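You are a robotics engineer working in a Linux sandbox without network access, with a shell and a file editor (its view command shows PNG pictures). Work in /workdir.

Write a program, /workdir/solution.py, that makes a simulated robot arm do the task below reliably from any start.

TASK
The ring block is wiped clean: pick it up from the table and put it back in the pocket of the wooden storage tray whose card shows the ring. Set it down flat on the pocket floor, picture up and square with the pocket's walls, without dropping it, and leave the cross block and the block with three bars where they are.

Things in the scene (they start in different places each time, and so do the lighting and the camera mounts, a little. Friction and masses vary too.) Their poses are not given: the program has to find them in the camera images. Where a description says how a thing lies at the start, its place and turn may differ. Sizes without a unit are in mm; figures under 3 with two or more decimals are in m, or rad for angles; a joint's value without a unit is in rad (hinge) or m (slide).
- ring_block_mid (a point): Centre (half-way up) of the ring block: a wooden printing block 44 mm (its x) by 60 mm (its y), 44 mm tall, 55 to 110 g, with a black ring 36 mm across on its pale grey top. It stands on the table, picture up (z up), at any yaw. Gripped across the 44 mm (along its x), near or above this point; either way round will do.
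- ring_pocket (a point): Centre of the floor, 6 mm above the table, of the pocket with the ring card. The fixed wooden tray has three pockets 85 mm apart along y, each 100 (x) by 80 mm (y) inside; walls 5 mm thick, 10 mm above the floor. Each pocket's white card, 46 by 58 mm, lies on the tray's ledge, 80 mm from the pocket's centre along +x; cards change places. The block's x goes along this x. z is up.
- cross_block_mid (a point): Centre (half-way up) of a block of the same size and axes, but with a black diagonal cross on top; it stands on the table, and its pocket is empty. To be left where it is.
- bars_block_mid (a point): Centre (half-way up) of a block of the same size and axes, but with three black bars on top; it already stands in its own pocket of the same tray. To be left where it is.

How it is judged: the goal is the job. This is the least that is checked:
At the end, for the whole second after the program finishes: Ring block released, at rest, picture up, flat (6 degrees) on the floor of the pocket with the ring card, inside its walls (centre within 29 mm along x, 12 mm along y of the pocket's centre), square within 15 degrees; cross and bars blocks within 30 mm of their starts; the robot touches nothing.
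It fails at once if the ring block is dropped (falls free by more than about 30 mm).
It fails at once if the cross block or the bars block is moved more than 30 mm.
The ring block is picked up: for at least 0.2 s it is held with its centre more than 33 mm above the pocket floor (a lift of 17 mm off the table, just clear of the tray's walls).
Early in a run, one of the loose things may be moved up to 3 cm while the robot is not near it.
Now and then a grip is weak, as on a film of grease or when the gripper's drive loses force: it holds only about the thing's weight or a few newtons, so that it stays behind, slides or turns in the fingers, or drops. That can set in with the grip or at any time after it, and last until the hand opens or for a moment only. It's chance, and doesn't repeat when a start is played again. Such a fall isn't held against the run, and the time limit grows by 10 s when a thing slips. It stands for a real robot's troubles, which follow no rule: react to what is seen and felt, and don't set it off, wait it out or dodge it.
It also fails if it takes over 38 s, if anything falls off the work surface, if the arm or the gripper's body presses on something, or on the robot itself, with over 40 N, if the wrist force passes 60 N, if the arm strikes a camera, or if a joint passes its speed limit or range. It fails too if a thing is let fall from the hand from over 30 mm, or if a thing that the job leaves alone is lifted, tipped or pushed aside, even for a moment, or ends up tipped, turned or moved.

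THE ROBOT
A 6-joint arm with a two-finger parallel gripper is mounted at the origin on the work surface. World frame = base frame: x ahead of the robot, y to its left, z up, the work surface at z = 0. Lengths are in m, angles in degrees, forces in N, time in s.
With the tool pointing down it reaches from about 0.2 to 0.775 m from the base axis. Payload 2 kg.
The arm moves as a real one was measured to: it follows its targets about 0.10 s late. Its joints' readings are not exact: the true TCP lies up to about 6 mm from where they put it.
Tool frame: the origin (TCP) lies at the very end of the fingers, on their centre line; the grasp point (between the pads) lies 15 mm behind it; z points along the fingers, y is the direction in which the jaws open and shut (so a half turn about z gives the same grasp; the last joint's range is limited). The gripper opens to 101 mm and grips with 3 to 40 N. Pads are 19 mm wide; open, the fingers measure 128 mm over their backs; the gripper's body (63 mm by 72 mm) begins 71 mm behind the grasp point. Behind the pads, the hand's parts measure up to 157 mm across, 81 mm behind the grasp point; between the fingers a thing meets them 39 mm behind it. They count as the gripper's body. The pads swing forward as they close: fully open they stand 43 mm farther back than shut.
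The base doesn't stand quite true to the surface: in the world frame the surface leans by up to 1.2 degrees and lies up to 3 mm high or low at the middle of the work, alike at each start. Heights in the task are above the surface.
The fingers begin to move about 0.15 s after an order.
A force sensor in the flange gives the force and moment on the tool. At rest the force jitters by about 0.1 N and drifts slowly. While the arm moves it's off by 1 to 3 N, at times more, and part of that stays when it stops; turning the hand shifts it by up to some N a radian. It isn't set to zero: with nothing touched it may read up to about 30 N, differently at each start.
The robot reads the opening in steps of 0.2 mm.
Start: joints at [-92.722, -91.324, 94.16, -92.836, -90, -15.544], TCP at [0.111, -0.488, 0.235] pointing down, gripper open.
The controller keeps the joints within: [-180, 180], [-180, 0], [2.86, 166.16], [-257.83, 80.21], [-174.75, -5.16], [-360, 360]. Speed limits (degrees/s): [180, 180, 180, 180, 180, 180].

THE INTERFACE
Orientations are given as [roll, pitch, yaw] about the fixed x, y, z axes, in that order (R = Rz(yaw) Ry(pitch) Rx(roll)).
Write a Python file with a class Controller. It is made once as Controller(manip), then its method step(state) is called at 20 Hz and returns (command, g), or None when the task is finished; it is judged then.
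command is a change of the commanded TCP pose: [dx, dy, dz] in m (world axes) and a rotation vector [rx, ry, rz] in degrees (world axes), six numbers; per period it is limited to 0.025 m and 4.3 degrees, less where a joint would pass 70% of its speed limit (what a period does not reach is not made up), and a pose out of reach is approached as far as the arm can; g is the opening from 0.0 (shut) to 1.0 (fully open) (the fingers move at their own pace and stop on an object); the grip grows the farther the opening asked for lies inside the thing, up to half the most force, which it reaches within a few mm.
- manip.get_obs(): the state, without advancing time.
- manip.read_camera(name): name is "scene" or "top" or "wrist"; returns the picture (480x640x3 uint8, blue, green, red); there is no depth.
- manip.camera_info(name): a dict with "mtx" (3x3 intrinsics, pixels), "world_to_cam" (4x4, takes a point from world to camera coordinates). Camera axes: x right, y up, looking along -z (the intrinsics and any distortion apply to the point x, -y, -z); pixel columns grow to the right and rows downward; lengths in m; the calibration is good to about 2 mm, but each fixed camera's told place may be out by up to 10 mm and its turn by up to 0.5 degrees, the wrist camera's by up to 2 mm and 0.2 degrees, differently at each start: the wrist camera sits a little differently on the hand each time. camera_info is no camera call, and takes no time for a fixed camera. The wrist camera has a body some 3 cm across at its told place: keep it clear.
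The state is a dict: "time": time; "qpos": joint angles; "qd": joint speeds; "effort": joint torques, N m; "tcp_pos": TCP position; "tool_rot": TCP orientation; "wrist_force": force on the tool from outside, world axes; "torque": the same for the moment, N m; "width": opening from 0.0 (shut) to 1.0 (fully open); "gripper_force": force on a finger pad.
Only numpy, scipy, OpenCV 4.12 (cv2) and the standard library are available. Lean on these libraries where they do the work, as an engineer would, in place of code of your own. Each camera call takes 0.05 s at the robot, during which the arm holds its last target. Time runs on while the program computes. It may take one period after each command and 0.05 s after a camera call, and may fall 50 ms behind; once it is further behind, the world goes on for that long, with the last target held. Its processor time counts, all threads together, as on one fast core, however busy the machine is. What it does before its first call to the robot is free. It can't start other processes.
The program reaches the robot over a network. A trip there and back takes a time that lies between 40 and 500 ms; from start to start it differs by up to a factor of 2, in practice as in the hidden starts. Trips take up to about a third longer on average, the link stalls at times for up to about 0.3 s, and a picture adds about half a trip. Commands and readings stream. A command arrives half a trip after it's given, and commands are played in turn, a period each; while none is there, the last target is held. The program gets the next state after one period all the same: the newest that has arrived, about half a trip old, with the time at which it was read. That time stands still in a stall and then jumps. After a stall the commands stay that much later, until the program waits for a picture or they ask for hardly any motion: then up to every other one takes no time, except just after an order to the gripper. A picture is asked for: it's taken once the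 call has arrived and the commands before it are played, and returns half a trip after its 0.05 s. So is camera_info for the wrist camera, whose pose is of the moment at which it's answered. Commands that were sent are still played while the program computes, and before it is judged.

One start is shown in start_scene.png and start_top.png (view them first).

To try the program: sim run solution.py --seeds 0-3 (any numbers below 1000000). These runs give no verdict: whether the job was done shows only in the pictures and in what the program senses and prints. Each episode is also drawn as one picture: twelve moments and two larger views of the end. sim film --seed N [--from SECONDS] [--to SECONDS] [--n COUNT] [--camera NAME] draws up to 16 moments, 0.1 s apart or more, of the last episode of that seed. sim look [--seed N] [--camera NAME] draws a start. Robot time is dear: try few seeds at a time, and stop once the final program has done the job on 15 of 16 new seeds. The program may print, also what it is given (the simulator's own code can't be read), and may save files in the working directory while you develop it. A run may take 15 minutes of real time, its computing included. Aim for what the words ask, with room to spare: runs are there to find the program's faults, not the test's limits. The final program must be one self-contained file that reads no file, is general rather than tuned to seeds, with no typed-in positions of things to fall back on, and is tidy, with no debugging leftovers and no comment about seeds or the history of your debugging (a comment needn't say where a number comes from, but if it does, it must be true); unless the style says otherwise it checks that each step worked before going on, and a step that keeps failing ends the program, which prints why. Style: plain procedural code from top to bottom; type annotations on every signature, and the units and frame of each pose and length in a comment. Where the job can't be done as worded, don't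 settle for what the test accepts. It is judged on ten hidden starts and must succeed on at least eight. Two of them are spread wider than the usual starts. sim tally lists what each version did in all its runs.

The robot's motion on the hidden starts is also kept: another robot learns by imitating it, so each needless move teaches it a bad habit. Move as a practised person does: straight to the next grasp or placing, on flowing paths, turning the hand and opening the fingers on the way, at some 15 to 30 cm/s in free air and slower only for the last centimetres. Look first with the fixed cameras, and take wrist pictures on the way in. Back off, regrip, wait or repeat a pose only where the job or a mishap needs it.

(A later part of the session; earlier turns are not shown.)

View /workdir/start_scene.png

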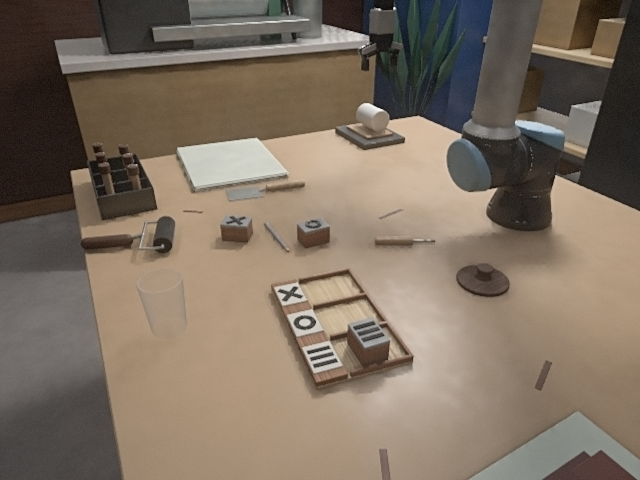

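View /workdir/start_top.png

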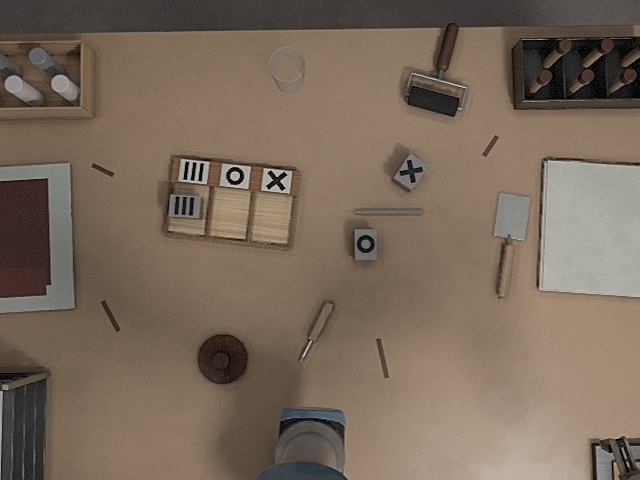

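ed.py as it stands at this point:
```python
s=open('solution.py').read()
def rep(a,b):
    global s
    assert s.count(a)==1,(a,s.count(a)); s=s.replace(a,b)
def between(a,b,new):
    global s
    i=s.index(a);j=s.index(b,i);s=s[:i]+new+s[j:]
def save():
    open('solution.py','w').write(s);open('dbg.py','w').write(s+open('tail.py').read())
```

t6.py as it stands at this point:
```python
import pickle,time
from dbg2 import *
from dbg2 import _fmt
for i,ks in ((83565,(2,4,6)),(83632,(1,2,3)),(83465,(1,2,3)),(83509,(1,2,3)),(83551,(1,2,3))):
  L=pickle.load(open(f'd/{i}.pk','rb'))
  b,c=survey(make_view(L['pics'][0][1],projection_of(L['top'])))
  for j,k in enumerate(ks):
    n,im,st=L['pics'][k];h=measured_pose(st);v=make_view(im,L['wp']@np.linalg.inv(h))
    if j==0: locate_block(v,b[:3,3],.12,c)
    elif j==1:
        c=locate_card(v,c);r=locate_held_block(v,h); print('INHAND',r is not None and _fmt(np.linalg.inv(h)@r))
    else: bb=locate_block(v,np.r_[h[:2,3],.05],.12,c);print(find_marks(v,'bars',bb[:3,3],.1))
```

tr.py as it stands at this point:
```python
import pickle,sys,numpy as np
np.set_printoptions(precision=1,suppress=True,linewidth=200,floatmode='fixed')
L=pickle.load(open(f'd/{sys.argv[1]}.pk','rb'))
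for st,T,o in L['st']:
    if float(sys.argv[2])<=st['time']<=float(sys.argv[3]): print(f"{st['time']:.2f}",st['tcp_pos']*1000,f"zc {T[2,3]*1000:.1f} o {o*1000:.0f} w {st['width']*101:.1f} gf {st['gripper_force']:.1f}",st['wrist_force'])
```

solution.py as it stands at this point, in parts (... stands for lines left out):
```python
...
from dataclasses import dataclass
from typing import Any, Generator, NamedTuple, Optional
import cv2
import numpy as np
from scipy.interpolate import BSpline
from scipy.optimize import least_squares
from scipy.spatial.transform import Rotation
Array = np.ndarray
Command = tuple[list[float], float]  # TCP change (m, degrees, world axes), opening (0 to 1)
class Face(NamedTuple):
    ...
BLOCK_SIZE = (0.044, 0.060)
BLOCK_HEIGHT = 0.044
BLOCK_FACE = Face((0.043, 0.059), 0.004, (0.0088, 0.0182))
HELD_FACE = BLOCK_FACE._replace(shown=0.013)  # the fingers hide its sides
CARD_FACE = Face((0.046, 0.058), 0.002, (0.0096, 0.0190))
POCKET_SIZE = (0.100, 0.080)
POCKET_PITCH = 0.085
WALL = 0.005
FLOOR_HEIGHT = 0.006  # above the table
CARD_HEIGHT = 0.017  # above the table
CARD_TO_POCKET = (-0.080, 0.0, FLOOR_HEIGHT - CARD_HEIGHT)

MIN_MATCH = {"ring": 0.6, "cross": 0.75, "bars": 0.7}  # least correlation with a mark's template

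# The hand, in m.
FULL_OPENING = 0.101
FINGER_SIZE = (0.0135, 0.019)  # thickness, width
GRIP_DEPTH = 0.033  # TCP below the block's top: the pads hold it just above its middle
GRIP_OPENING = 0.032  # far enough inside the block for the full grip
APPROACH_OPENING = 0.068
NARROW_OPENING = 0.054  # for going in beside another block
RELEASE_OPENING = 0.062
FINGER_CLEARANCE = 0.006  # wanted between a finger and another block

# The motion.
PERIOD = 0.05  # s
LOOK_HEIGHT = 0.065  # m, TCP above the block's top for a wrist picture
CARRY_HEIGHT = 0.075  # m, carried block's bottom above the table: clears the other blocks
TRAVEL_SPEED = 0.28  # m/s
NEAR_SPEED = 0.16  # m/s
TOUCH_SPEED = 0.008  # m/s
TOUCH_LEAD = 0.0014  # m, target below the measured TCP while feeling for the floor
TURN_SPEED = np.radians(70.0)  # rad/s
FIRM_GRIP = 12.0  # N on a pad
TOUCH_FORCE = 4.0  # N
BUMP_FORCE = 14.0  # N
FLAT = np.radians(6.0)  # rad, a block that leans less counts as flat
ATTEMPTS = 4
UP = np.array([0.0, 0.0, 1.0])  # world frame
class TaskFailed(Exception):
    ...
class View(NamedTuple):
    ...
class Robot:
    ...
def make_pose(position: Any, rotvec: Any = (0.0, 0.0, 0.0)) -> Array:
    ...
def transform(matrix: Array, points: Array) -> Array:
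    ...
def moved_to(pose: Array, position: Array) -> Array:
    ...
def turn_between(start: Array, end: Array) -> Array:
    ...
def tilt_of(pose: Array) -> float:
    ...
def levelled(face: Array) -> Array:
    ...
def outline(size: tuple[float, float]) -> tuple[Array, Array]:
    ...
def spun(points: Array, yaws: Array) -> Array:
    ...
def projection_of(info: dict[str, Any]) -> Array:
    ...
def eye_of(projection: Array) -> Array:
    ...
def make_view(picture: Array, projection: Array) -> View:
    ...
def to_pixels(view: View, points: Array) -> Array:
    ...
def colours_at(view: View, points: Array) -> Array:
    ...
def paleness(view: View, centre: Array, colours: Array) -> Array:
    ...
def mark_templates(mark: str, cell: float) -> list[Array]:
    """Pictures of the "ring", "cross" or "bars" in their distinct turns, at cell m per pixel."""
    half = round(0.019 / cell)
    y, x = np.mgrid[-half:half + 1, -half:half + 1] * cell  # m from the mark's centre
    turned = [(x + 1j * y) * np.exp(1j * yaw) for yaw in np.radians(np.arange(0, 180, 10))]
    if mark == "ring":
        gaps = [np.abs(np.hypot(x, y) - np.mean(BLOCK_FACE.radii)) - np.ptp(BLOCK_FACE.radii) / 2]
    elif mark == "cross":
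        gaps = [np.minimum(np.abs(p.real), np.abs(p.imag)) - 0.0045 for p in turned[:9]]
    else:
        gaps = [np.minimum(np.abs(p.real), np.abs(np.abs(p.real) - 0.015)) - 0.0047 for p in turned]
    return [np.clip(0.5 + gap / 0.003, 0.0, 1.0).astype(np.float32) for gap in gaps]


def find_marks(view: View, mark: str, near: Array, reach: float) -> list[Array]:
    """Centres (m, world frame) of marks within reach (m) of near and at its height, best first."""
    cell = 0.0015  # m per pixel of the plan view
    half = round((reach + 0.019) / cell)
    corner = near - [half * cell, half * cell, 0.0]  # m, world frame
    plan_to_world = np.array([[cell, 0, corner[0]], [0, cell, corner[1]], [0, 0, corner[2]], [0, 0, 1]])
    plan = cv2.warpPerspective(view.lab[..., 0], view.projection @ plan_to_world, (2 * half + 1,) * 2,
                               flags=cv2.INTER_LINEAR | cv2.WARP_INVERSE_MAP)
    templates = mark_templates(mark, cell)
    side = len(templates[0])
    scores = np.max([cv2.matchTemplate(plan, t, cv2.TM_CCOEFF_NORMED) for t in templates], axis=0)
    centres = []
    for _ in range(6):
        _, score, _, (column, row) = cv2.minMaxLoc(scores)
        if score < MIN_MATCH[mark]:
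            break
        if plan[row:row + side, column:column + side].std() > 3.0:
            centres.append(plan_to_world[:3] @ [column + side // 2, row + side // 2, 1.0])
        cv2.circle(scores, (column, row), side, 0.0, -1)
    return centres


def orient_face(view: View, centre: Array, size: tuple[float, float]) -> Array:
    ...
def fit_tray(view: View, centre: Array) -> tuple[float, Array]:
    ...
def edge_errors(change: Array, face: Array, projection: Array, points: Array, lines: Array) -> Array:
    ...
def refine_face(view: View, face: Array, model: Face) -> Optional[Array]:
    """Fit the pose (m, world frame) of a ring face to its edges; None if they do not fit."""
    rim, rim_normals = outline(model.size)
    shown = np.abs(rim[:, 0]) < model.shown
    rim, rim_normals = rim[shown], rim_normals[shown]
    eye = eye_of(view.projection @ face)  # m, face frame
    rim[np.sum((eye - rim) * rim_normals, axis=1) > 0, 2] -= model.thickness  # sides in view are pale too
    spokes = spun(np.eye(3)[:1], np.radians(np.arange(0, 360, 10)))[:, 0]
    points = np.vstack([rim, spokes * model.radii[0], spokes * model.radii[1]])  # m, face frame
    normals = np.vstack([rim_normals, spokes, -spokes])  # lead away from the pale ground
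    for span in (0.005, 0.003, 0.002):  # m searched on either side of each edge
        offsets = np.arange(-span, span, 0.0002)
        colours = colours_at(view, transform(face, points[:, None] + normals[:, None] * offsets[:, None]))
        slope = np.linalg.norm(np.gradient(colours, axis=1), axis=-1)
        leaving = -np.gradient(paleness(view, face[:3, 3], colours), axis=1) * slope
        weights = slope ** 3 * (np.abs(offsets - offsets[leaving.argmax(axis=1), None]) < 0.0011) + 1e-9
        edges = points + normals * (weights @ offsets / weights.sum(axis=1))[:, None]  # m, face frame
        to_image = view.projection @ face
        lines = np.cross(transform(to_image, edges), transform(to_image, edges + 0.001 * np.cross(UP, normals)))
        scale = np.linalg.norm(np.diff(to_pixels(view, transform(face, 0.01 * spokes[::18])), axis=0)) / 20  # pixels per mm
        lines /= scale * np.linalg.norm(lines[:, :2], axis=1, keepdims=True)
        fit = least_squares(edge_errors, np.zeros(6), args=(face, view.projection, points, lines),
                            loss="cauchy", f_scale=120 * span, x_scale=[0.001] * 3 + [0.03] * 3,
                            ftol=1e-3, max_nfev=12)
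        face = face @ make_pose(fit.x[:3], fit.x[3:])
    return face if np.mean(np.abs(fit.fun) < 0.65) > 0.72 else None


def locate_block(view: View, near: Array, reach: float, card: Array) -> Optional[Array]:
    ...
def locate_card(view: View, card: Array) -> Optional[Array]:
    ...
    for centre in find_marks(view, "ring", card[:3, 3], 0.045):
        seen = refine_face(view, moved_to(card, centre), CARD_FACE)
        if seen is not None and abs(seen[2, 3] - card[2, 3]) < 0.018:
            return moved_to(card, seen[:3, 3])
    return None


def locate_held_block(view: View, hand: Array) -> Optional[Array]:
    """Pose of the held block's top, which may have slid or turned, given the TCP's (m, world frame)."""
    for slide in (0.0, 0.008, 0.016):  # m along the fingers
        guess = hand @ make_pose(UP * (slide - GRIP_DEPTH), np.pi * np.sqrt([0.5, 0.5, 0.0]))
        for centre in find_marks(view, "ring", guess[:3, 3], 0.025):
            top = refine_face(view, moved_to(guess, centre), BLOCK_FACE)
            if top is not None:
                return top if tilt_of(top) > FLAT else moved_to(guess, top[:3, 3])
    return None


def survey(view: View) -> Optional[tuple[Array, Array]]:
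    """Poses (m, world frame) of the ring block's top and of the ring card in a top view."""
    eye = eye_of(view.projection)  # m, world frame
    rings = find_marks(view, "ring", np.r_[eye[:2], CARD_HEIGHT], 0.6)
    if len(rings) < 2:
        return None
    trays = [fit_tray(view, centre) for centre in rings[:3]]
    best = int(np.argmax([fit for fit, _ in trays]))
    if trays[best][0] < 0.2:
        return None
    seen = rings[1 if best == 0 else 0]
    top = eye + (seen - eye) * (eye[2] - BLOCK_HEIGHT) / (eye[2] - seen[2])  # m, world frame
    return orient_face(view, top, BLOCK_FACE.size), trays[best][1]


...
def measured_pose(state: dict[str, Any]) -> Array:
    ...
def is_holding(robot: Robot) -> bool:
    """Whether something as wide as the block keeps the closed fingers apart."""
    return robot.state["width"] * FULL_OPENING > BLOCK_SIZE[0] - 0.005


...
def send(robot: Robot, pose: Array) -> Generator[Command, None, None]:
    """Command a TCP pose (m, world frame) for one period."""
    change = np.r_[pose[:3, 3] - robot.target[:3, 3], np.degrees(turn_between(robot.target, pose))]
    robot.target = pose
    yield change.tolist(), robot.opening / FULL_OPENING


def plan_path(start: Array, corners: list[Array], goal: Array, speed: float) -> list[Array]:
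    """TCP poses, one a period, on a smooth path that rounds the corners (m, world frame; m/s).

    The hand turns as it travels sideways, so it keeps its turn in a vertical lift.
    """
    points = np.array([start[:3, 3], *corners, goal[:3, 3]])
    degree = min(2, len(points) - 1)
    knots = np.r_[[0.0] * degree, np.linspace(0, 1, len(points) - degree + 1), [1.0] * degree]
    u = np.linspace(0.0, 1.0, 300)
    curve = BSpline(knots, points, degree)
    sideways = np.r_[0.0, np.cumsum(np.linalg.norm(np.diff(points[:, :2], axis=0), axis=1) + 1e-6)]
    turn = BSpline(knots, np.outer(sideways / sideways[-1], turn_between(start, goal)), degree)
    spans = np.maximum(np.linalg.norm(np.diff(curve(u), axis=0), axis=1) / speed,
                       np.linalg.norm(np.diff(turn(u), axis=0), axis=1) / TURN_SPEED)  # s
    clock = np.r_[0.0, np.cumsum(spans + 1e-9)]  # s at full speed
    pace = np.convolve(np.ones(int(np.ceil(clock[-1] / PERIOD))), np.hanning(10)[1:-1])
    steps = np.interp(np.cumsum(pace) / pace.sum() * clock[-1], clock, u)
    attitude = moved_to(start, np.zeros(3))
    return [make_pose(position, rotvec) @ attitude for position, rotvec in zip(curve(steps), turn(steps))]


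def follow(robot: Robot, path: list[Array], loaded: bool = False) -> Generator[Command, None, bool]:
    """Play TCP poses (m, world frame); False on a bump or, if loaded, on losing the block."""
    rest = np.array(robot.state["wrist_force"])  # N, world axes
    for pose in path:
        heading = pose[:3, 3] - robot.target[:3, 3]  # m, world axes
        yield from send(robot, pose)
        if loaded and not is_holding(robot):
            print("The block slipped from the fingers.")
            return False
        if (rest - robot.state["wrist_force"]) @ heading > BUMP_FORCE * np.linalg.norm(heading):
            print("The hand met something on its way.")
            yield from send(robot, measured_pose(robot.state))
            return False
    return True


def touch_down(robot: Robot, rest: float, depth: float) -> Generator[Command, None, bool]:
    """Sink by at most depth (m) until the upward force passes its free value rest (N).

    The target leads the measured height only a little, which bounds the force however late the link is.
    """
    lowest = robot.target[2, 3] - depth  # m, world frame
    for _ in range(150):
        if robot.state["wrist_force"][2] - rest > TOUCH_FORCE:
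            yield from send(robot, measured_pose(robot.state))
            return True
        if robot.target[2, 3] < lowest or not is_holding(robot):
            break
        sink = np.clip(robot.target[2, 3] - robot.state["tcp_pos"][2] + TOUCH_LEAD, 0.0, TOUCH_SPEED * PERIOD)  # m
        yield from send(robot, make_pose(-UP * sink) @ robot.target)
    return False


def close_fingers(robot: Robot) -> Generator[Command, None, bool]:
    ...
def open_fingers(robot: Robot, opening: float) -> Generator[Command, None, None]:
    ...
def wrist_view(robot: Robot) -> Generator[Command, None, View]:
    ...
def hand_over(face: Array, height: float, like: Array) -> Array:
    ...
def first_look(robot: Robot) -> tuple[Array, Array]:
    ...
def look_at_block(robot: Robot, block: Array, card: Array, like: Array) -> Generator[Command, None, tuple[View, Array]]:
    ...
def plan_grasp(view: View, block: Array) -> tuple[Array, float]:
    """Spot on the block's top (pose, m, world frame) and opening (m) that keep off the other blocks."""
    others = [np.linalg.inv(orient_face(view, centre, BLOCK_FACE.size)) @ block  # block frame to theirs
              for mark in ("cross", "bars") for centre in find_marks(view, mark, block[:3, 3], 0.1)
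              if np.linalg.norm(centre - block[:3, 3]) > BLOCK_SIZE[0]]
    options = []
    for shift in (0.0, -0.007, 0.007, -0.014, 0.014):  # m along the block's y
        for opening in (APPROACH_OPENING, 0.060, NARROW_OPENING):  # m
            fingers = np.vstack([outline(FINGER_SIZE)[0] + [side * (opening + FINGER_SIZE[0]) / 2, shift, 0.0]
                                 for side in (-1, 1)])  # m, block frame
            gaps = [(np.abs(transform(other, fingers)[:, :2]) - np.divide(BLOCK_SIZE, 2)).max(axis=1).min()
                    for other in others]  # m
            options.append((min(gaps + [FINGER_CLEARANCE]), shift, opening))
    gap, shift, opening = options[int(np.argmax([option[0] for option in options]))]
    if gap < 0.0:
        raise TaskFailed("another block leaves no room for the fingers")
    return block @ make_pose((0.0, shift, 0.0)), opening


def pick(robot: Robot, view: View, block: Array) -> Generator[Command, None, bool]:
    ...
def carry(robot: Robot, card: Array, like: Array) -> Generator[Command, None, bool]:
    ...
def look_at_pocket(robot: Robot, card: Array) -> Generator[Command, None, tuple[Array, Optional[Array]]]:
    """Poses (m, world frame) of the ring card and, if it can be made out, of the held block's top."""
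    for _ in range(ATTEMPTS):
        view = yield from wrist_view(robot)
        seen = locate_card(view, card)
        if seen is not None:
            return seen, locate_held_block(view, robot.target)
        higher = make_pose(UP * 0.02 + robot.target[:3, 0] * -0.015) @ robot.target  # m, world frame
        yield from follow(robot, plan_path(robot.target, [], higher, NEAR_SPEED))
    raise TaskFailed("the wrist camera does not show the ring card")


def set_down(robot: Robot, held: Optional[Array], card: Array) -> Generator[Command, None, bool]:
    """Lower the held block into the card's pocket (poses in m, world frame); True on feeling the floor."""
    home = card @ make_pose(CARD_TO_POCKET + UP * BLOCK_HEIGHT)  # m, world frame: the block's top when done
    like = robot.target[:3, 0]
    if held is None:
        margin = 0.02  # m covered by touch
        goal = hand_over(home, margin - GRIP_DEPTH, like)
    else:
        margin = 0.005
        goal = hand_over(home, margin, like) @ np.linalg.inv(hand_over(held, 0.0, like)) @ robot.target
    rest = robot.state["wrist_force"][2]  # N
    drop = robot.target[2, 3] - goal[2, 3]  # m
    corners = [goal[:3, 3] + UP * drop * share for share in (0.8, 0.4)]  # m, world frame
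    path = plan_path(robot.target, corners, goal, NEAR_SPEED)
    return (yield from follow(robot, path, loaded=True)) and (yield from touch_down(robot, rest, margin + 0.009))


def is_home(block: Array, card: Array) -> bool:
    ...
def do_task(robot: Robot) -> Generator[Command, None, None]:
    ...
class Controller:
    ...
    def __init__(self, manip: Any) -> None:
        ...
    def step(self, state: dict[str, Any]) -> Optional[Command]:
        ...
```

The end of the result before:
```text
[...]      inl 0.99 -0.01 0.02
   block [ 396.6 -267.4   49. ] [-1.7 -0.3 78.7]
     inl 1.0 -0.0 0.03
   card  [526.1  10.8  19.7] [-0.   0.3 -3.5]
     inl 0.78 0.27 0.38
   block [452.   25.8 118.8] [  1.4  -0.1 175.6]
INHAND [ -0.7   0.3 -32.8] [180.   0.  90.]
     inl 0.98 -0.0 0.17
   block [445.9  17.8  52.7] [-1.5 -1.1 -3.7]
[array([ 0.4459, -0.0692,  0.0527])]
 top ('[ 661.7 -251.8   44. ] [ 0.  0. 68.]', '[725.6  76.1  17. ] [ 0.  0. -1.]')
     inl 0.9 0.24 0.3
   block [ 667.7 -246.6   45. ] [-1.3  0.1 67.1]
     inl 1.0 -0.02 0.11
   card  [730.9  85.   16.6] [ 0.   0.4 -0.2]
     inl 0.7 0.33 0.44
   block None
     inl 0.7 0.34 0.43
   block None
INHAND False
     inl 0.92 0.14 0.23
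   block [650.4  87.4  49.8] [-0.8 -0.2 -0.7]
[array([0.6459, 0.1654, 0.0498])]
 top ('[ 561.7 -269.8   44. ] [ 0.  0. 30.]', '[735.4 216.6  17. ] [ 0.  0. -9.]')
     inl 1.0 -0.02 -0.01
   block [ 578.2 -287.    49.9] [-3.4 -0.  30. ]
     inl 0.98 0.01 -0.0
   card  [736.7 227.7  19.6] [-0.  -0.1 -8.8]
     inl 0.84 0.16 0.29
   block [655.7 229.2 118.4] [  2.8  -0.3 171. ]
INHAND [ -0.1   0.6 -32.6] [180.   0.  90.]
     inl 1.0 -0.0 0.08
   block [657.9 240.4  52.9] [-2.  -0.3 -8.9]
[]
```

```bash
cd /workdir; python3 - <<'E'
from ed import *
rep("moved_to(guess, centre), BLOCK_FACE","moved_to(guess, centre), HELD_FACE")
rep("block[:3, 3], 0.1)","block[:3, 3], 0.105)")
save()
E
sed 's/^    return face if np.mean/    print("     inl",np.mean(np.abs(fit.fun) < 0.65).round(2),fit.fun[-72:-36].mean().round(2),fit.fun[-36:].mean().round(2), fit.fun.round(1) if model is HELD_FACE else "")\n&/; s/^        if score < MIN/        if _ is not None and mark=="bars": print("bars",score)\n&/' solution.py | cat - tail.py > dbg2.py; python3 t6.py | grep -v -e card -e block -e top
```

```text
     inl 0.97 0.06 0.19 
     inl 1.0 0.03 -0.01 
     inl 0.9 0.2 -0.02 [ 0.2 -0.2 -0.5  0.6 -0.7 -0.1 -0.6 -1.5 -0.2 -0.4 -0.6 -0.7 -0.9 -0.8  1.5 -1.3 -0.3 -0.1  0.1  0.2  0.2  0.2  0.4  0.5  0.4  0.4  0.3  0.2  0.2  0.1 -0.2 -0.2 -0.2 -0.1  0.   0.2  0.2  0.2  0.4
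  0.5  0.7  0.7  0.6  0.5  0.5  0.5  0.2  0.1  0.1 -0.   0.  -0.3 -0.1  0.   0.1  0.  -0.1 -0.1  0.  -0.   0.1  0.2 -0.1 -0.3  0.  -0.1 -0.2 -0.1 -0.1  0.1  0.2  0.2  0.1 -0.1 -0.1 -0.1  0.1  0.
 -0.2 -0.  -0.1 -0.3 -0.2  0.   0.   0.2  0.2 -0.2]
   held  [675.6 152.4 120.2] [ -2.2   0.2 176.4]
INHAND [ -0.5   0.2 -34.4] [180.   0.  90.]
     inl 1.0 -0.06 0.02 
bars 0.7407777905464172
bars 0.4343263506889343
[array([0.7039, 0.2304, 0.0498])]
     inl 0.99 -0.05 -0.02 
     inl 1.0 0.06 -0.01 
     inl 0.78 0.25 0.2 [-0.7 -0.7 -0.7 -0.7 -0.9 -0.8 -0.9 -1.   0.1  0.1  0.1  0.1  0.1  0.1  0.1  0.1  0.5  0.6  1.   0.8  1.1  0.3  0.4  0.3  0.3  0.1  0.1  0.2  0.2  0.3  0.1  0.1  0.1  0.   0.   0.2  0.2  0.1  0.
  0.2  0.1  0.  -0.1  0.   0.   0.1  0.  -0.   0.   0.3  0.4  0.6  0.3 -0.6 -0.5 -0.1 -0.   0.   0.1  0.3  0.   0.1  0.3  0.2  0.1 -0.  -0.4 -0.5 -0.5 -0.4  0.1  0.1  0.8  0.   0.3  0.6  0.8  0.7
  0.8  0.8  0.9  0.8  0.5  0.4  0.2  0.  -0.2  1.3]
   held  [503.7 219.5 119.6] [   4.    -0.1 -178.7]
INHAND [  1.4   0.4 -33.6] [180.   0.  90.]
     inl 0.98 0.03 0.01 
bars 0.6861305832862854
[]
     inl 0.99 -0.01 0.02 
     inl 1.0 -0.0 0.03 
     inl 0.81 0.26 0.36 [ 0.2  0.3  0.9  0.9  1.1  1.2  0.9  1.1 -0.  -0.   0.   0.1  0.   0.1  0.   1.1 -0.1  0.1  0.2  0.1  0.1  0.2  0.2  0.   0.1  0.1  0.1  0.2  0.1 -0.1 -0.1 -0.1  1.6  0.2  1.   1.1  0.6  0.5  1.
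  0.3  0.3  0.8  0.5 -0.   0.   0.1  0.2  0.2  0.1  0.  -0.  -0.1  0.9  0.9  1.6  1.5 -0.   0.2  0.3  0.2  0.2  0.3  0.3  0.3  0.1  0.   0.   0.1 -0.1  0.1 -0.   0.   0.3  0.5  0.6  0.6  0.6  0.7
 -0.3  0.6  0.6  0.6  0.6  0.5  0.2 -0.   0.  -0.1]
   held  [452.   25.8 118.7] [  1.3  -0.8 175.9]
INHAND [ -0.7   0.4 -32.7] [180.   0.  90.]
     inl 0.98 -0.0 0.17 
bars 0.7884882092475891
bars 0.6243662238121033
[array([ 0.4459, -0.0692,  0.0527])]
     inl 0.9 0.24 0.3 
     inl 1.0 -0.02 0.11 
     inl 0.75 0.41 0.24 [ 0.   0.4  0.7  0.9  1.3  2.  -0.2  0.4 -0.1 -0.1  0.2  0.6  0.8  1.2  1.4  2.6 -0.2  0.   0.1  0.1  0.1  0.3  0.2  0.1  0.1  0.2  0.1  0.2  0.1 -0.1 -0.1 -0.1  0.   0.4  1.   0.9  1.4  1.7  1.5
  1.2  1.5  1.6  0.8  0.3  0.3  0.3  0.3  0.3  0.1  0.1 -0.  -0.   0.8  1.2  1.3  1.   1.2  0.1  0.2 -0.   0.1  0.1  0.3  0.3  0.1  0.1  0.   0.1 -0.1 -0.  -0.1 -0.2  0.   0.1  0.3  0.2  0.2  0.2
 -0.1  0.1  0.3  0.3  0.3  0.4  0.1 -0.2  0.   0. ]
   held  [645.   77.4 121.1] [  0.    0.6 171.6]
INHAND [  0.    0.6 -35.2] [180.   0.  90.]
     inl 0.92 0.14 0.23 
bars 0.7005994319915771
bars 0.4796842038631439
[array([0.6459, 0.1654, 0.0498])]
     inl 1.0 -0.02 -0.01 
     inl 0.98 0.01 -0.0 
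     inl 0.89 0.19 0.23 [-0.1  0.   0.1 -1.  -0.1 -0.  -0.  -0.9  0.   0.1  0.1  0.1  0.1  0.1  0.1  0.1 -0.1  0.1  0.2  0.4  0.4  0.2  0.1  0.3  0.1  0.  -0.   0.1  0.1  0.2 -0.   0.2  0.6  1.1  1.2  0.4  0.1  0.   0.
  0.1  0.  -0.1 -0.1  0.   0.1  0.2  0.1  0.   0.1  0.1  0.2  0.1  0.  -0.2 -0.3  0.  -0.   0.   0.1  0.4  0.5  0.3 -0.   0.4  0.4  0.3 -0.2 -0.3 -0.2 -0.3 -0.1  0.   0.1  0.1  0.4  0.7  0.7  0.6
  0.7  0.8  0.9  0.8  0.5  0.4  0.3  0.   0.1  0.2]
   held  [655.5 228.7 119.4] [  3.5   0.2 170.2]
INHAND [  0.5   0.7 -33.6] [180.   0.  90.]
     inl 1.0 -0.0 0.08 
bars 0.6870957016944885
[]
```

```bash
cd /workdir; python3 - <<'E'
from ed import *
rep("""colours), axis=1) * slope
""","""colours), axis=1) * slope
        leaving[len(rim):] = -np.gradient(colours[len(rim):, :, 0], axis=1)  # the ring is dark even in a shadow
""")
rep("        gaps = [np.minimum(np.abs(p.real), np.abs(np.abs(p.real) - 0.015)) - 0.0047 for p in turned]",
"""        gaps = [np.maximum(np.abs((p.real + 0.0075) % 0.015 - 0.0075) - 0.0047, np.abs(p.imag) - 0.018)
                for p in turned]""")
rep('"bars": 0.7}','"bars": 0.75}')
rep("< 0.65) > 0.72","< 0.65) > 0.7")
between("def locate_held_block","def survey",'''def locate_held_block(view: View, hand: Array) -> Optional[Array]:
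    """Pose (m, tool frame) of the held block's top, given the TCP's (m, world frame).

    Between the pads the block can only slide along them and turn about the tool's y.
    """
    for slide in (0.0, 0.008, 0.016):  # m along the fingers
        guess = hand @ make_pose(UP * slide) @ AS_GRIPPED  # m, world frame
        for centre in find_marks(view, "ring", guess[:3, 3], 0.025):
            top = refine_face(view, moved_to(guess, centre), HELD_FACE)
            if top is not None:
                top = np.linalg.inv(hand) @ top
                pitch = np.arcsin(-top[0, 2])
                turn = make_pose(np.zeros(3), (0.0, pitch if abs(pitch) > FLAT else 0.0, 0.0))
                return moved_to(turn @ AS_GRIPPED, top[:3, 3] * [1.0, 0.0, 1.0])
    return None


''')
rep("GRIP_OPENING = 0.032","AS_GRIPPED = np.array([[0, 1, 0, 0], [1, 0, 0, 0], [0, 0, -1, -GRIP_DEPTH], [0, 0, 0, 1]])  # block's top, tool frame\nGRIP_OPENING = 0.032")
rep("Poses (m, world frame) of the ring card and, if it can be made out, of the held block's top.","Poses of the ring card (m, world frame) and, if made out, of the held block's top (m, tool frame).")
between('    """Lower the held block','    rest = robot.state["wrist_force"][2]','''    """Lower the held block (m, tool frame) into the card's pocket (m, world frame); True on feeling the floor."""
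    if held is None:
        held, margin = AS_GRIPPED, 0.02  # the margin (m) is covered by touch
    elif np.linalg.norm(held[:3, 3] - AS_GRIPPED[:3, 3]) < 0.003:
        held, margin = AS_GRIPPED, 0.0025
    else:
        print("The block has shifted in the fingers.")
        margin = 0.005
    home = card @ make_pose(CARD_TO_POCKET + UP * BLOCK_HEIGHT)  # m, world frame: the block's top when done
    goal = hand_over(home, margin - GRIP_DEPTH, robot.target[:3, 0]) @ AS_GRIPPED @ np.linalg.inv(held)
''')
save()
E
sed 's/^    return face if np.mean/    print("     inl",np.mean(np.abs(fit.fun) < 0.65).round(2),fit.fun[-72:-36].mean().round(2),fit.fun[-36:].mean().round(2))\n&/; s/^        if score < MIN/        if mark=="bars": print("bars",score)\n&/' solution.py | cat - tail.py > dbg2.py; python3 t6.py | grep -v -e top; sim run dbg.py --seeds 24-29
```

```text
     inl 1.0 -0.05 0.19
   block [ 593.3 -239.5   43.8] [-2.  -0.   2.6]
     inl 0.99 0.02 -0.06
   card  [763.9 139.1  16.7] [ 0.1 -0.  -9.2]
     inl 0.92 0.19 0.0
   held  [675.5 152.3 120.4] [ -1.6   0.4 178.4]
INHAND [266.9 639.4 120.6] [ -0.   0. 170.]
     inl 1.0 -0.06 0.02
   block [682.9 150.9  49.8] [-2.2  0.7 -9.7]
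bars 0.9004706144332886
bars 0.45751991868019104
[array([0.7039, 0.2304, 0.0498])]
     inl 0.99 -0.06 -0.04
   block [ 555.1 -271.1   49.6] [ -3.5   0.8 -18.9]
     inl 1.0 0.04 -0.03
   card  [588.8 233.9  20.5] [-0.3 -0.1  0.6]
     inl 0.81 0.21 0.14
   held  [503.7 219.9 118.8] [   3.6    0.1 -178.9]
INHAND [211.9 506.9 118.9] [  -0.   -0. -179.]
     inl 1.0 -0.03 0.0
   block [508.8 231.7  54.7] [-2.9  1.2  1. ]
bars 0.7870858311653137
bars 0.7534253597259521
bars 0.4637190103530884
[array([0.5013, 0.1462, 0.0547]), array([0.5778, 0.1612, 0.0547])]
     inl 1.0 -0.04 0.01
   block [ 396.5 -267.4   48.9] [-1.5 -0.6 78.7]
     inl 0.98 -0.01 -0.08
   card  [526.1  10.8  19.7] [ 0.   0.4 -3.5]
     inl 0.9 0.06 0.24
   held  [452.   25.7 118.8] [  1.4  -0.8 175.7]
INHAND [ 55.8 450.1 118.9] [ -0.   -0.  176.1]
     inl 1.0 -0.04 0.13
   block [445.9  17.8  52.8] [-1.5 -1.2 -3.7]
bars 0.8679603934288025
bars 0.6920421719551086
[array([ 0.4474, -0.0692,  0.0528])]
     inl 0.98 0.05 0.17
   block [ 667.7 -246.6   45. ] [-1.4  0.1 67.1]
     inl 0.98 -0.03 0.02
   card  [731.   85.   16.5] [ 0.   0.5 -0.1]
     inl 0.83 0.28 0.25
   held  [645.   77.6 120.7] [  0.8   0.6 172.8]
INHAND [ 87.6 644.4 120.9] [ -0.   -0.  179.1]
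     inl 0.95 0.05 0.22
   block [650.4  87.5  49.6] [-0.8  0.1 -0.7]
bars 0.8515140414237976
bars 0.4874327480792999
[array([0.6474, 0.167 , 0.0496])]
     inl 1.0 -0.04 -0.02
   block [ 578.2 -287.    49.9] [-3.4  0.  30. ]
     inl 0.98 -0.01 -0.03
   card  [736.8 227.7  19.5] [ 0.  -0.1 -8.8]
     inl 0.91 0.1 0.22
   held  [655.5 228.6 119.5] [  3.5  -0.  170.3]
INHAND [328.3 612.  119.7] [ -0.   0. 171.]
     inl 1.0 -0.03 0.08
   block [657.9 240.4  52.9] [-2.  -0.1 -9. ]
bars 0.7393401861190796
[]
seed 24: ran (10.32 s, 0.06 s of it while the program computed)
  peaks (forces smoothed over 0.04 s; joint_speed as a share of its limit): {'wrist_N': 14.12, 'joint_speed': 0.24}
  printed:
     log 83631
     top ('[ 577.4 -143.4   44. ] [ 0.  0. -4.]', '[691.6 120.1  17. ] [ 0.  0. -5.]')
       block [ 581.4 -185.7   45.1] [-3.6 -3.1 -4.4]
     grasp shift 0.0 0.068
       card  [705.7 109.8  17.7] [ 0.3  0.4 -5.5]
       held  [613.1 126.8 119.4] [  0.1   0.2 168.1]
     touch True 3.7
       block [627.5 115.7  50.9] [-1.9 -0.2 -4.8]
       card  [705.4 108.9  18. ] [ 0.3  0.3 -5.5]
     in pocket frame [ 1.8  0.  43.9] [-1.9 -0.2  0.2]
    The ring block stands in its pocket.
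seed 25: ran (11.12 s, 0.06 s of it while the program computed)
  peaks (forces smoothed over 0.04 s; joint_speed as a share of its limit): {'wrist_N': 13.48, 'joint_speed': 0.38}
  printed:
     log 83669
     top ('[ 537.4 -270.3   44. ] [  0.   0. -50.]', '[713.9 261.3  17. ] [ 0.  0. -2.]')
       block [ 550.2 -271.6   45.6] [ -2.2  -0.4 -51.7]
     grasp shift 0.0 0.068
       card  [730.7 269.7  18.7] [ 0.   0.2 -1.7]
       held  [634.6 262.4 121.9] [  2.1   0.4 173.1]
    The block has shifted in the fingers.
     touch True 4.9
       block [652.2 272.   52.4] [-3.2 -1.  -2.2]
       card  [730.  268.2  19.9] [-0.3  0.3 -1.8]
     in pocket frame [ 2.1  1.1 43.6] [-3.2 -1.  -0.2]
    The ring block stands in its pocket.
seed 26: ran (9.79 s, 0.06 s of it while the program computed)
  peaks (forces smoothed over 0.04 s; joint_speed as a share of its limit): {'wrist_N': 22.06, 'joint_speed': 0.49}
  printed:
     log 83737
     top ('[ 390.6 -172.2   44. ] [ 0.  0. 60.]', '[497.5 132.9  17. ] [0. 0. 4.]')
       block [ 404.  -176.8   47.6] [-1.8  0.2 59.9]
     grasp shift 0.0 0.068
       card  [511.3 133.6  20.8] [0.2 0.5 4.8]
       held  [417.8 127.3 119.6] [   2.3    0.1 -176. ]
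     touch True 3.8
       block [431.5 128.7  53.2] [-2.1 -0.7  3.7]
       card  [510.7 132.7  22.1] [-0.1  0.2  4.9]
     in pocket frame [ 0.7  1.5 42.1] [-2.1 -0.7 -0.3]
    The ring block stands in its pocket.
seed 27: ran (10.05 s, 0.06 s of it while the program computed)
  peaks (forces smoothed over 0.04 s; joint_speed as a share of its limit): {'wrist_N': 25.7, 'joint_speed': 0.36}
  printed:
     log 83446
     top ('[ 367.3 -302.6   44. ] [ 0.  0. 48.]', '[495.2 145.1  17. ] [0. 0. 7.]')
       block [ 376.6 -324.    48.3] [-2.7 -0.8 48.5]
     grasp shift 0.0 0.068
       card  [494.7 153.3  17.9] [-0.1 -0.3  6.7]
       held  [414.1 133.6 121.6] [   3.6    1.3 -174.5]
    The block has shifted in the fingers.
     touch True 1.4
       block [413.2 145.6  51.3] [-1.7 -0.4  6.9]
       card  [493.9 151.9  19.8] [-0.4  0.4  6.7]
     in pocket frame [-0.9  3.6 42.5] [-1.7 -0.4 -0.1]
    The ring block stands in its pocket.
seed 28: ran (10.14 s, 0.06 s of it while the program computed)
  peaks (forces smoothed over 0.04 s; joint_speed as a share of its limit): {'wrist_N': 17.08, 'joint_speed': 0.45}
  printed:
     log 83540
     top ('[ 429.9 -112.8   44. ] [  0.   0. -64.]', '[597.7 172.9  17. ] [  0.   0. -10.]')
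       block [ 435.9 -122.2   43.5] [ -1.8   0.2 -64.8]
     grasp shift 0.0 0.068
       card  [606.4 165.1  18.6] [ -0.2   0.4 -10.3]
       held  [518.7 184.7 122.8] [  3.4   0.3 170.3]
    The block has shifted in the fingers.
     touch True 4.9
       block [528.4 178.9  51.6] [ -2.4  -1.  -10.3]
       card  [605.8 163.7  19.2] [ -0.2   0.6 -10.5]
     in pocket frame [ 1.1  1.6 43.4] [-2.4 -1.  -0.3]
    The ring block stands in its pocket.
seed 29: ran (10.59 s, 0.05 s of it while the program computed)
  peaks (forces smoothed over 0.04 s; joint_speed as a share of its limit): {'wrist_N': 12.01, 'joint_speed': 0.26}
  printed:
     log 83554
     top ('[ 377.5 -229.9   44. ] [ 0.  0. 16.]', '[743.5 124.   17. ] [ 0.  0. -1.]')
       block [ 378.5 -228.6   46.8] [-2.6  0.3 16.3]
     grasp shift 0.0 0.068
       card  [751.3 129.6  18.7] [ 0.3  0.2 -0.6]
       held  [662.9 124.8 121.3] [  -0.5   -0.1 -176.2]
     touch True 4.6
       block [671.3 130.   51.8] [-2.6 -1.2 -0.9]
       card  [750.5 128.5  18.9] [ 0.3  0.3 -0.7]
     in pocket frame [ 0.8  0.1 43.8] [-2.6 -1.2  0.1]
    The ring block stands in its pocket.
seed 24 drawn, picture: /workdir/pics/film_13_24.png
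seed 25 drawn, picture: /workdir/pics/film_13_25.png
seed 26 drawn, picture: /workdir/pics/film_13_26.png
seed 27 drawn, picture: /workdir/pics/film_13_27.png
seed 28 drawn, picture: /workdir/pics/film_13_28.png
seed 29 drawn, picture: /workdir/pics/film_13_29.png
6 run
```

```bash
cd /workdir; python3 - <<'E'
from ed import *
between("    elif np.linalg.norm(held","    home =",'''    elif held[2, 3] < 0.001 - GRIP_DEPTH and abs(held[0, 3]) < 0.004 and abs(held[0, 2]) < np.sin(FLAT):
        held, margin = AS_GRIPPED, 0.0035
    else:
        margin = 0.007  # it has slid or turned, or was gripped off centre
''')
rep('"bars": 0.75}','"bars": 0.72}')
rep("def plan_path(",'''def halt(robot: Robot) -> Generator[Command, None, None]:
    """Take the target back to where the hand was last measured, so that it does not run on."""
    hand = measured_pose(robot.state)[:3, 3]  # m, world frame
    periods = 1 + int(np.linalg.norm(hand - robot.target[:3, 3]) / 0.022)
    for position in np.linspace(robot.target[:3, 3], hand, periods + 1)[1:]:
        yield from send(robot, moved_to(robot.target, position))


def plan_path(''')
import ed
ed.s=ed.s.replace("yield from send(robot, measured_pose(robot.state))","yield from halt(robot)")
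rep('''fingers.")
            return False''','''fingers.")
            if heading[2] < -0.001:  # the fingers would come down on it
                yield from halt(robot)
            return False''')
rep("> BLOCK_SIZE[0] - 0.005","> BLOCK_SIZE[0] - 0.003")
save()
E
cat > hook.py <<'E'
_H={'n':0,'done':False}
def _hook(s,st,r):
    if r is None: return r
    T=s.robot.target
    if not _H['done'] and st['gripper_force']>15 and _cond(T,st): _H['done']=True;_H['n']=_N;print(' INJECT',st['time'])
    if _H['n']>0: _H['n']-=1; return r[0],_G
    return r
E
(cat dbg.py hook.py; echo "_cond=lambda T,st:True;_N=9;_G=0.45")>f1.py
(cat dbg.py hook.py; echo "_cond=lambda T,st:T[1,3]>-0.08;_N=4;_G=0.46")>f2.py
sim run f1.py --seeds 30; sim run f2.py --seeds 31
```

```text
seed 30: ran (14.32 s, 0.05 s of it while the program computed)
  peaks (forces smoothed over 0.04 s; joint_speed as a share of its limit): {'wrist_N': 11.72, 'joint_speed': 0.5}
  printed:
     log 83698
     top ('[ 612.1 -235.1   44. ] [  0.   0. -88.]', '[728.8 151.7  17. ] [0. 0. 2.]')
       block [ 621.7 -233.    44.8] [  1.1  -0.3 -88.5]
     grasp shift 0.0 0.068
     INJECT 4.3083
    The block slipped from the fingers.
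       block [ 620.7 -233.6   45.1] [  1.8  -1.8 -88. ]
     in pocket frame [ -41.4 -381.3   39.1] [  1.8  -1.8 -90. ]
     grasp shift 0.0 0.068
       card  [743.1 160.2  17.7] [-0.3  0.4  2.1]
       held  [648.5 149.3 119.3] [  -1.1    0.4 -172.5]
     touch True 4.8
       block [663.2 156.4  53.9] [-4.6 -0.1  1.6]
       card  [742.6 159.4  18.8] [-0.1  0.6  2.4]
     in pocket frame [ 0.5 -0.3 46.1] [-4.6 -0.1 -0.4]
    The ring block stands in its pocket.
seed 30 drawn, picture: /workdir/pics/film_14_30.png
1 run
seed 31: ran (13.12 s, 0.06 s of it while the program computed)
  peaks (forces smoothed over 0.04 s; joint_speed as a share of its limit): {'wrist_N': 4.99, 'joint_speed': 0.36}
  printed:
     log 83499
     top ('[ 684.1 -224.9   44. ] [ 0.  0. 66.]', '[502.1 161.6  17. ] [ 0.  0. -8.]')
       block [ 661.4 -221.    46.2] [-2.6  0.9 66.3]
     grasp shift 0.0 0.068
    The block slipped from the fingers.
       block [ 660.2 -222.5   46.1] [-1.7  0.5 65.9]
     in pocket frame [ 289.9 -358.3   40.1] [-1.7  0.5 73.9]
     grasp shift 0.0 0.068
     INJECT 8.6583
    The block slipped from the fingers.
       block [493.2 148.7  34.1] [-8.2  3.  -5.8]
    Stopped: the ring block is not to be seen picture up.
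seed 31 drawn, picture: /workdir/pics/film_15_31.png
1 run
```

```bash
cd /workdir; python3 tr.py 83499 4.0 5.6;echo; python3 tr.py 83499 8.6 9.6; python3 -c "
import pickle,cv2,numpy as np
L=pickle.load(open('d/83499.pk','rb'));cv2.imwrite('m.png',np.hstack([p[1] for p in L['pics'][-2:]]))"
```

View /workdir/m.png

View /workdir/pics/film_15_31.png

```text
4.04 [ 661.4 -220.9   27.7] zc 13.4 o 68 w 67.9 gf 0.0 [-6.7 -2.6  0.3]
4.09 [ 661.3 -220.9   22.0] zc 13.2 o 68 w 67.9 gf 0.0 [-7.2 -3.0 -0.4]
4.15 [ 661.2 -220.9   17.2] zc 13.2 o 32 w 67.9 gf 0.0 [-8.2 -2.3 -0.2]
4.19 [ 661.3 -220.9   15.2] zc 13.2 o 32 w 67.9 gf 0.0 [-8.1 -2.9  0.6]
4.24 [ 661.3 -220.9   13.8] zc 13.2 o 32 w 67.9 gf 0.0 [-7.5 -2.8  0.5]
4.30 [ 661.3 -220.9   13.3] zc 13.2 o 32 w 67.9 gf 0.0 [-7.3 -2.3  1.0]
4.34 [ 661.4 -220.9   13.2] zc 13.2 o 32 w 67.9 gf 0.0 [-7.3 -2.1  1.1]
4.39 [ 661.4 -221.0   13.2] zc 13.2 o 32 w 65.0 gf 0.0 [-7.6 -2.6  0.8]
4.45 [ 661.4 -221.0   13.2] zc 13.2 o 32 w 57.7 gf 0.0 [-7.3 -2.5  0.8]
4.50 [ 661.4 -221.0   13.2] zc 13.2 o 32 w 51.4 gf 0.0 [-7.6 -2.3  1.0]
4.55 [ 661.5 -220.9   13.2] zc 13.2 o 32 w 45.0 gf 0.3 [-6.4 -1.6  2.2]
4.60 [ 661.6 -221.0   13.5] zc 13.6 o 32 w 43.7 gf 20.0 [-7.5 -2.3  3.0]
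4.65 [ 661.6 -221.0   13.5] zc 15.2 o 32 w 43.7 gf 20.0 [-7.5 -2.6  3.3]
4.69 [ 661.6 -221.0   13.5] zc 19.1 o 32 w 43.7 gf 20.0 [-7.2 -2.3  3.1]
4.74 [ 661.6 -220.9   13.5] zc 26.0 o 32 w 43.7 gf 19.7 [-7.2 -2.6  0.5]
4.79 [ 661.4 -220.9   13.9] zc 35.8 o 32 w 43.9 gf 10.8 [-7.9 -2.8 -0.5]
4.85 [ 661.2 -220.8   16.1] zc 47.9 o 32 w 44.1 gf 2.5 [-7.4 -2.3 -1.0]
4.90 [ 661.0 -220.7   20.3] zc 61.1 o 32 w 44.1 gf 1.9 [-7.7 -1.9 -0.4]
4.94 [ 660.9 -220.5   26.0] zc 74.2 o 32 w 44.1 gf 1.9 [-7.6 -1.6 -1.4]
4.99 [ 660.6 -219.9   35.1] zc 86.0 o 32 w 44.1 gf 1.3 [-6.9 -1.6 -1.2]
5.04 [ 660.0 -218.9   46.4] zc 94.4 o 32 w 42.1 gf 0.0 [-7.7 -1.8  0.2]
5.10 [ 658.8 -216.6   60.1] zc 94.4 o 62 w 32.7 gf 0.0 [-7.4 -2.5 -1.2]
5.14 [ 657.0 -213.7   70.1] zc 94.4 o 62 w 31.9 gf 0.0 [-7.0 -3.6 -0.4]
5.19 [ 653.7 -208.3   81.4] zc 94.4 o 62 w 31.9 gf 0.0 [-6.5 -4.6  0.0]
5.25 [ 650.3 -201.9   90.7] zc 94.4 o 62 w 31.9 gf 0.0 [-8.4 -2.3  1.9]
5.30 [ 648.9 -199.4   93.8] zc 94.4 o 62 w 31.9 gf 0.0 [-7.8 -2.3  1.2]
5.34 [ 648.3 -198.6   94.5] zc 94.4 o 62 w 34.1 gf 0.0 [-7.4 -2.6  1.3]
5.39 [ 647.9 -198.3   94.6] zc 94.4 o 62 w 40.2 gf 0.0 [-7.1 -2.6  1.2]
5.44 [ 647.7 -198.2   94.6] zc 94.4 o 62 w 46.6 gf 0.0 [-7.3 -2.4  1.0]
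5.49 [ 647.7 -198.2   94.5] zc 94.7 o 62 w 52.9 gf 0.0 [-7.2 -2.6  1.4]
5.54 [ 647.6 -198.2   94.5] zc 96.1 o 62 w 59.3 gf 0.0 [-7.6 -2.8  1.4]
5.59 [ 647.6 -198.2   94.5] zc 99.3 o 62 w 61.9 gf 0.0 [-7.4 -2.6  1.1]

8.61 [ 605.2 -130.5   95.2] zc 93.7 o 32 w 43.7 gf 19.5 [-6.6 -3.4  0.3]
8.66 [ 598.1 -118.7   94.9] zc 93.4 o 32 w 43.7 gf 19.5 [-7.7 -4.2  0.4]
8.71 [ 591.0 -106.9   94.5] zc 93.0 o 32 w 43.7 gf 19.5 [-8.2 -4.2 -0.4]
8.76 [583.9 -95.0  94.2] zc 92.6 o 32 w 43.7 gf 19.5 [-6.9 -3.8 -0.3]
8.80 [578.0 -85.2  93.9] zc 92.3 o 32 w 43.7 gf 19.5 [-6.8 -2.3 -0.9]
8.85 [570.9 -73.3  93.5] zc 91.9 o 32 w 43.7 gf 19.5 [-6.7 -2.2  0.2]
8.89 [564.9 -63.5  93.2] zc 91.6 o 32 w 44.8 gf 0.0 [-7.0 -1.9  1.7]
8.89 [564.9 -63.5  93.2] zc 91.2 o 32 w 44.8 gf 0.0 [-7.0 -1.9  1.7]
8.89 [564.9 -63.5  93.2] zc 90.8 o 32 w 44.8 gf 0.0 [-7.0 -1.9  1.7]
8.89 [564.9 -63.5  93.2] zc 90.5 o 32 w 44.8 gf 0.0 [-7.0 -1.9  1.7]
8.89 [564.9 -63.5  93.2] zc 90.1 o 32 w 44.8 gf 0.0 [-7.0 -1.9  1.7]
9.15 [540.6 -23.0  92.2] zc 90.1 o 62 w 38.3 gf 0.0 [-6.7 -2.6 -0.0]
9.20 [540.3 -22.4  92.1] zc 90.1 o 62 w 32.5 gf 0.0 [-4.8 -3.6  0.5]
9.25 [538.1 -19.0  91.9] zc 90.1 o 62 w 31.9 gf 0.0 [-4.8 -5.0  0.5]
9.31 [532.1  -9.0  91.4] zc 90.1 o 62 w 31.9 gf 0.0 [-6.1 -4.3  0.7]
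9.36 [525.6   1.9  91.1] zc 90.1 o 62 w 31.9 gf 0.0 [-5.6 -3.1  1.1]
9.41 [518.7  13.5  90.8] zc 90.1 o 62 w 31.9 gf 0.0 [-6.6 -2.9  0.8]
9.45 [512.9  23.2  90.5] zc 90.1 o 62 w 31.9 gf 0.0 [-7.0 -1.6  0.5]
9.51 [507.3  32.5  90.3] zc 90.1 o 62 w 31.9 gf 0.0 [-7.2 -0.3  0.9]
9.55 [505.7  35.1  90.3] zc 90.1 o 62 w 31.9 gf 0.0 [-6.5 -1.8  0.4]
```

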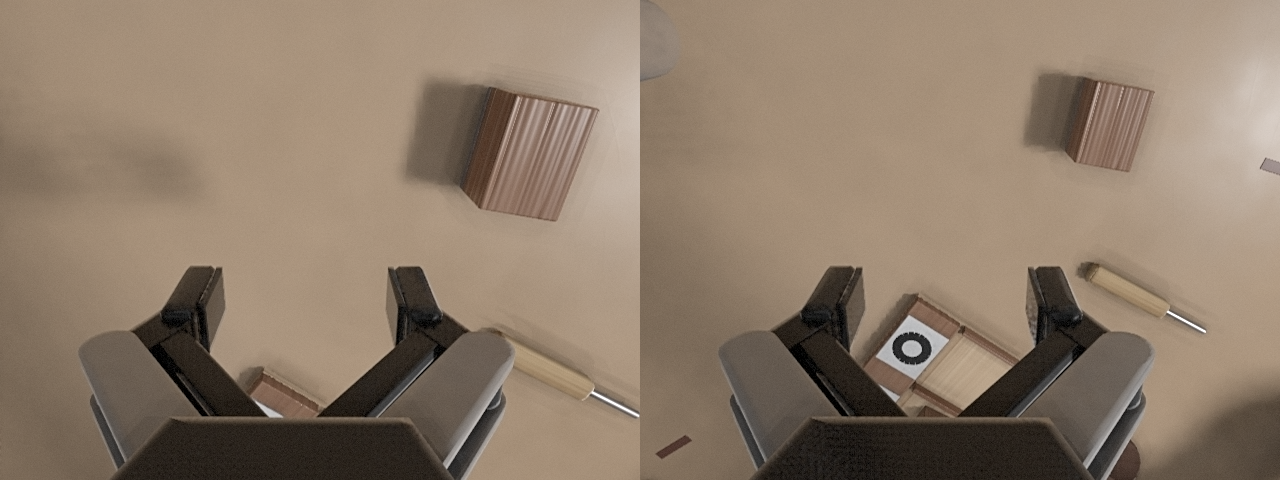

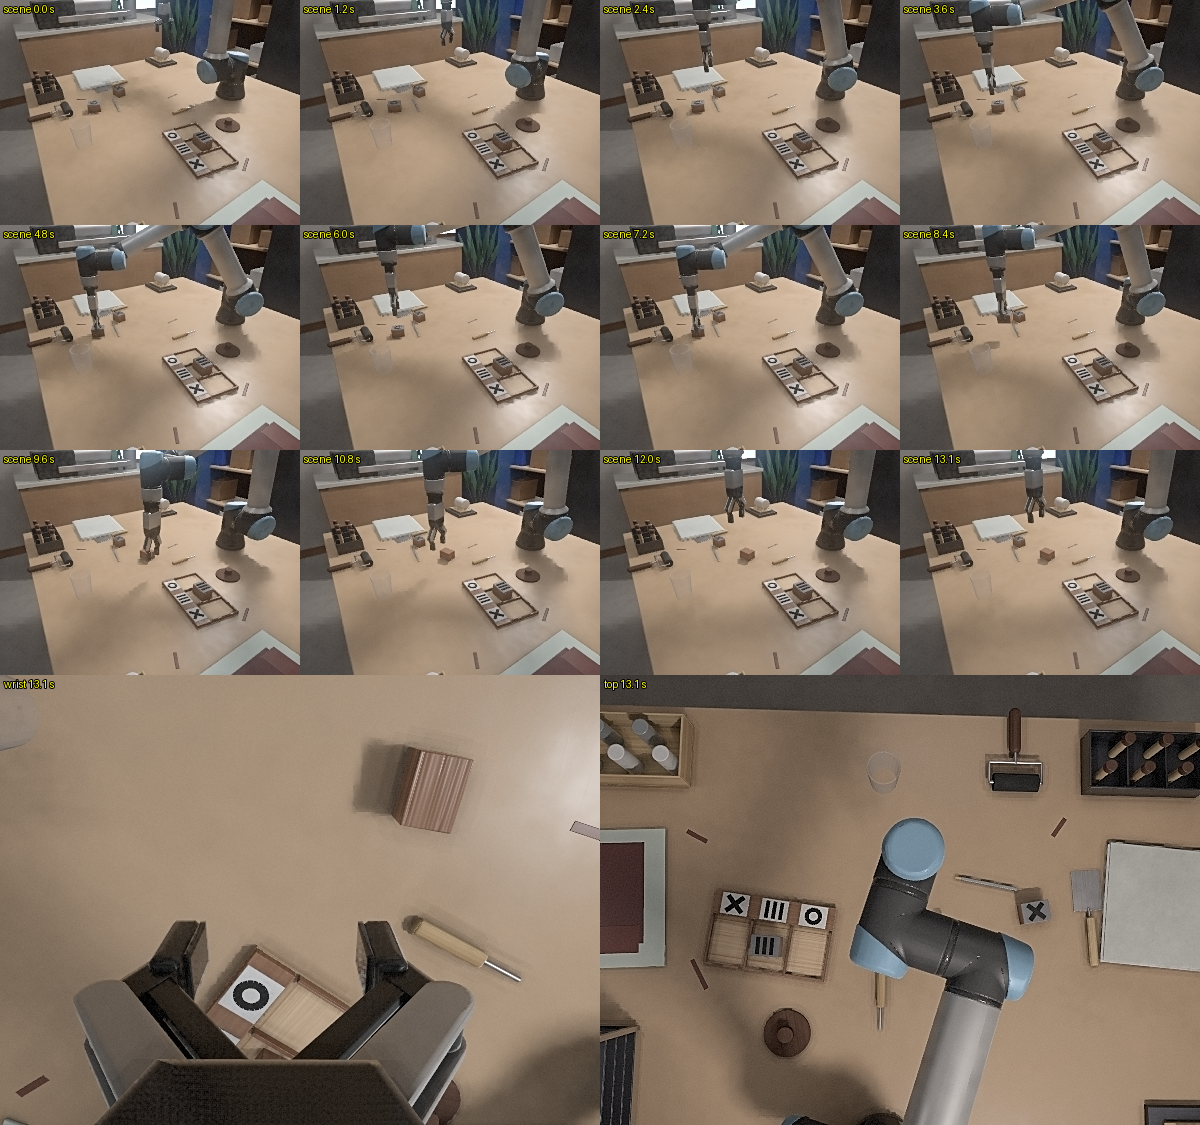

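```bash
cd /workdir; (cat dbg.py hook.py; echo "_cond=lambda T,st:T[1,3]>-0.12 and T[2,3]>.08;_N=14;_G=0.4362")>f1.py
(cat dbg.py hook.py; echo "_cond=lambda T,st:len(_L['pics'])==3;_N=7;_G=0.44")>f2.py
sim run f1.py --seeds 32; sim run f2.py --seeds 33
```

```text
seed 32: ran (10.85 s, 0.05 s of it while the program computed)
  peaks (forces smoothed over 0.04 s; joint_speed as a share of its limit): {'wrist_N': 19.36, 'joint_speed': 0.28}
  printed:
     log 83750
     top ('[ 586.8 -206.6   44. ] [  0.   0. -20.]', '[581.1 216.5  17. ] [ 0.  0. -4.]')
       block [ 591.6 -222.6   47.2] [ -3.    0.4 -20.6]
     grasp shift 0.0 0.068
     INJECT 5.0083
       card  [584.  201.9  20.1] [ 0.5  0.4 -3.9]
       held  [501.1 220.8 120.2] [  2.2  -0.4 176.5]
     touch True 4.5
       block [504.5 207.2  51.2] [-0.5  0.7 -4.1]
       card  [584.1 200.7  20.5] [ 0.8  0.3 -3.8]
     in pocket frame [ 0.1  0.9 41.7] [-0.5  0.7 -0.1]
    The ring block stands in its pocket.
seed 32 drawn, picture: /workdir/pics/film_16_32.png
1 run
seed 33: stopped at 6.57 s: the force at the wrist passed 60 N (6.57 s, 0.05 s of it while the program computed)
  peaks (forces smoothed over 0.04 s; joint_speed as a share of its limit): {'wrist_N': 60.24, 'joint_speed': 0.3}
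  printed:
     log 83721
     top ('[ 368.7 -367.4   44. ] [ 0.  0. 46.]', '[728.7  32.8  17. ] [0. 0. 5.]')
       block [ 376.6 -368.    46.5] [-1.   0.3 46.1]
     grasp shift 0.0 0.068
       card  [735.4  34.5  18.3] [-0.4  0.4  5.6]
       held  [648.7  25.7 121.1] [   2.5   -0.2 -175.2]
     INJECT 5.7417
seed 33 drawn, picture: /workdir/pics/film_17_33.png
1 run
```

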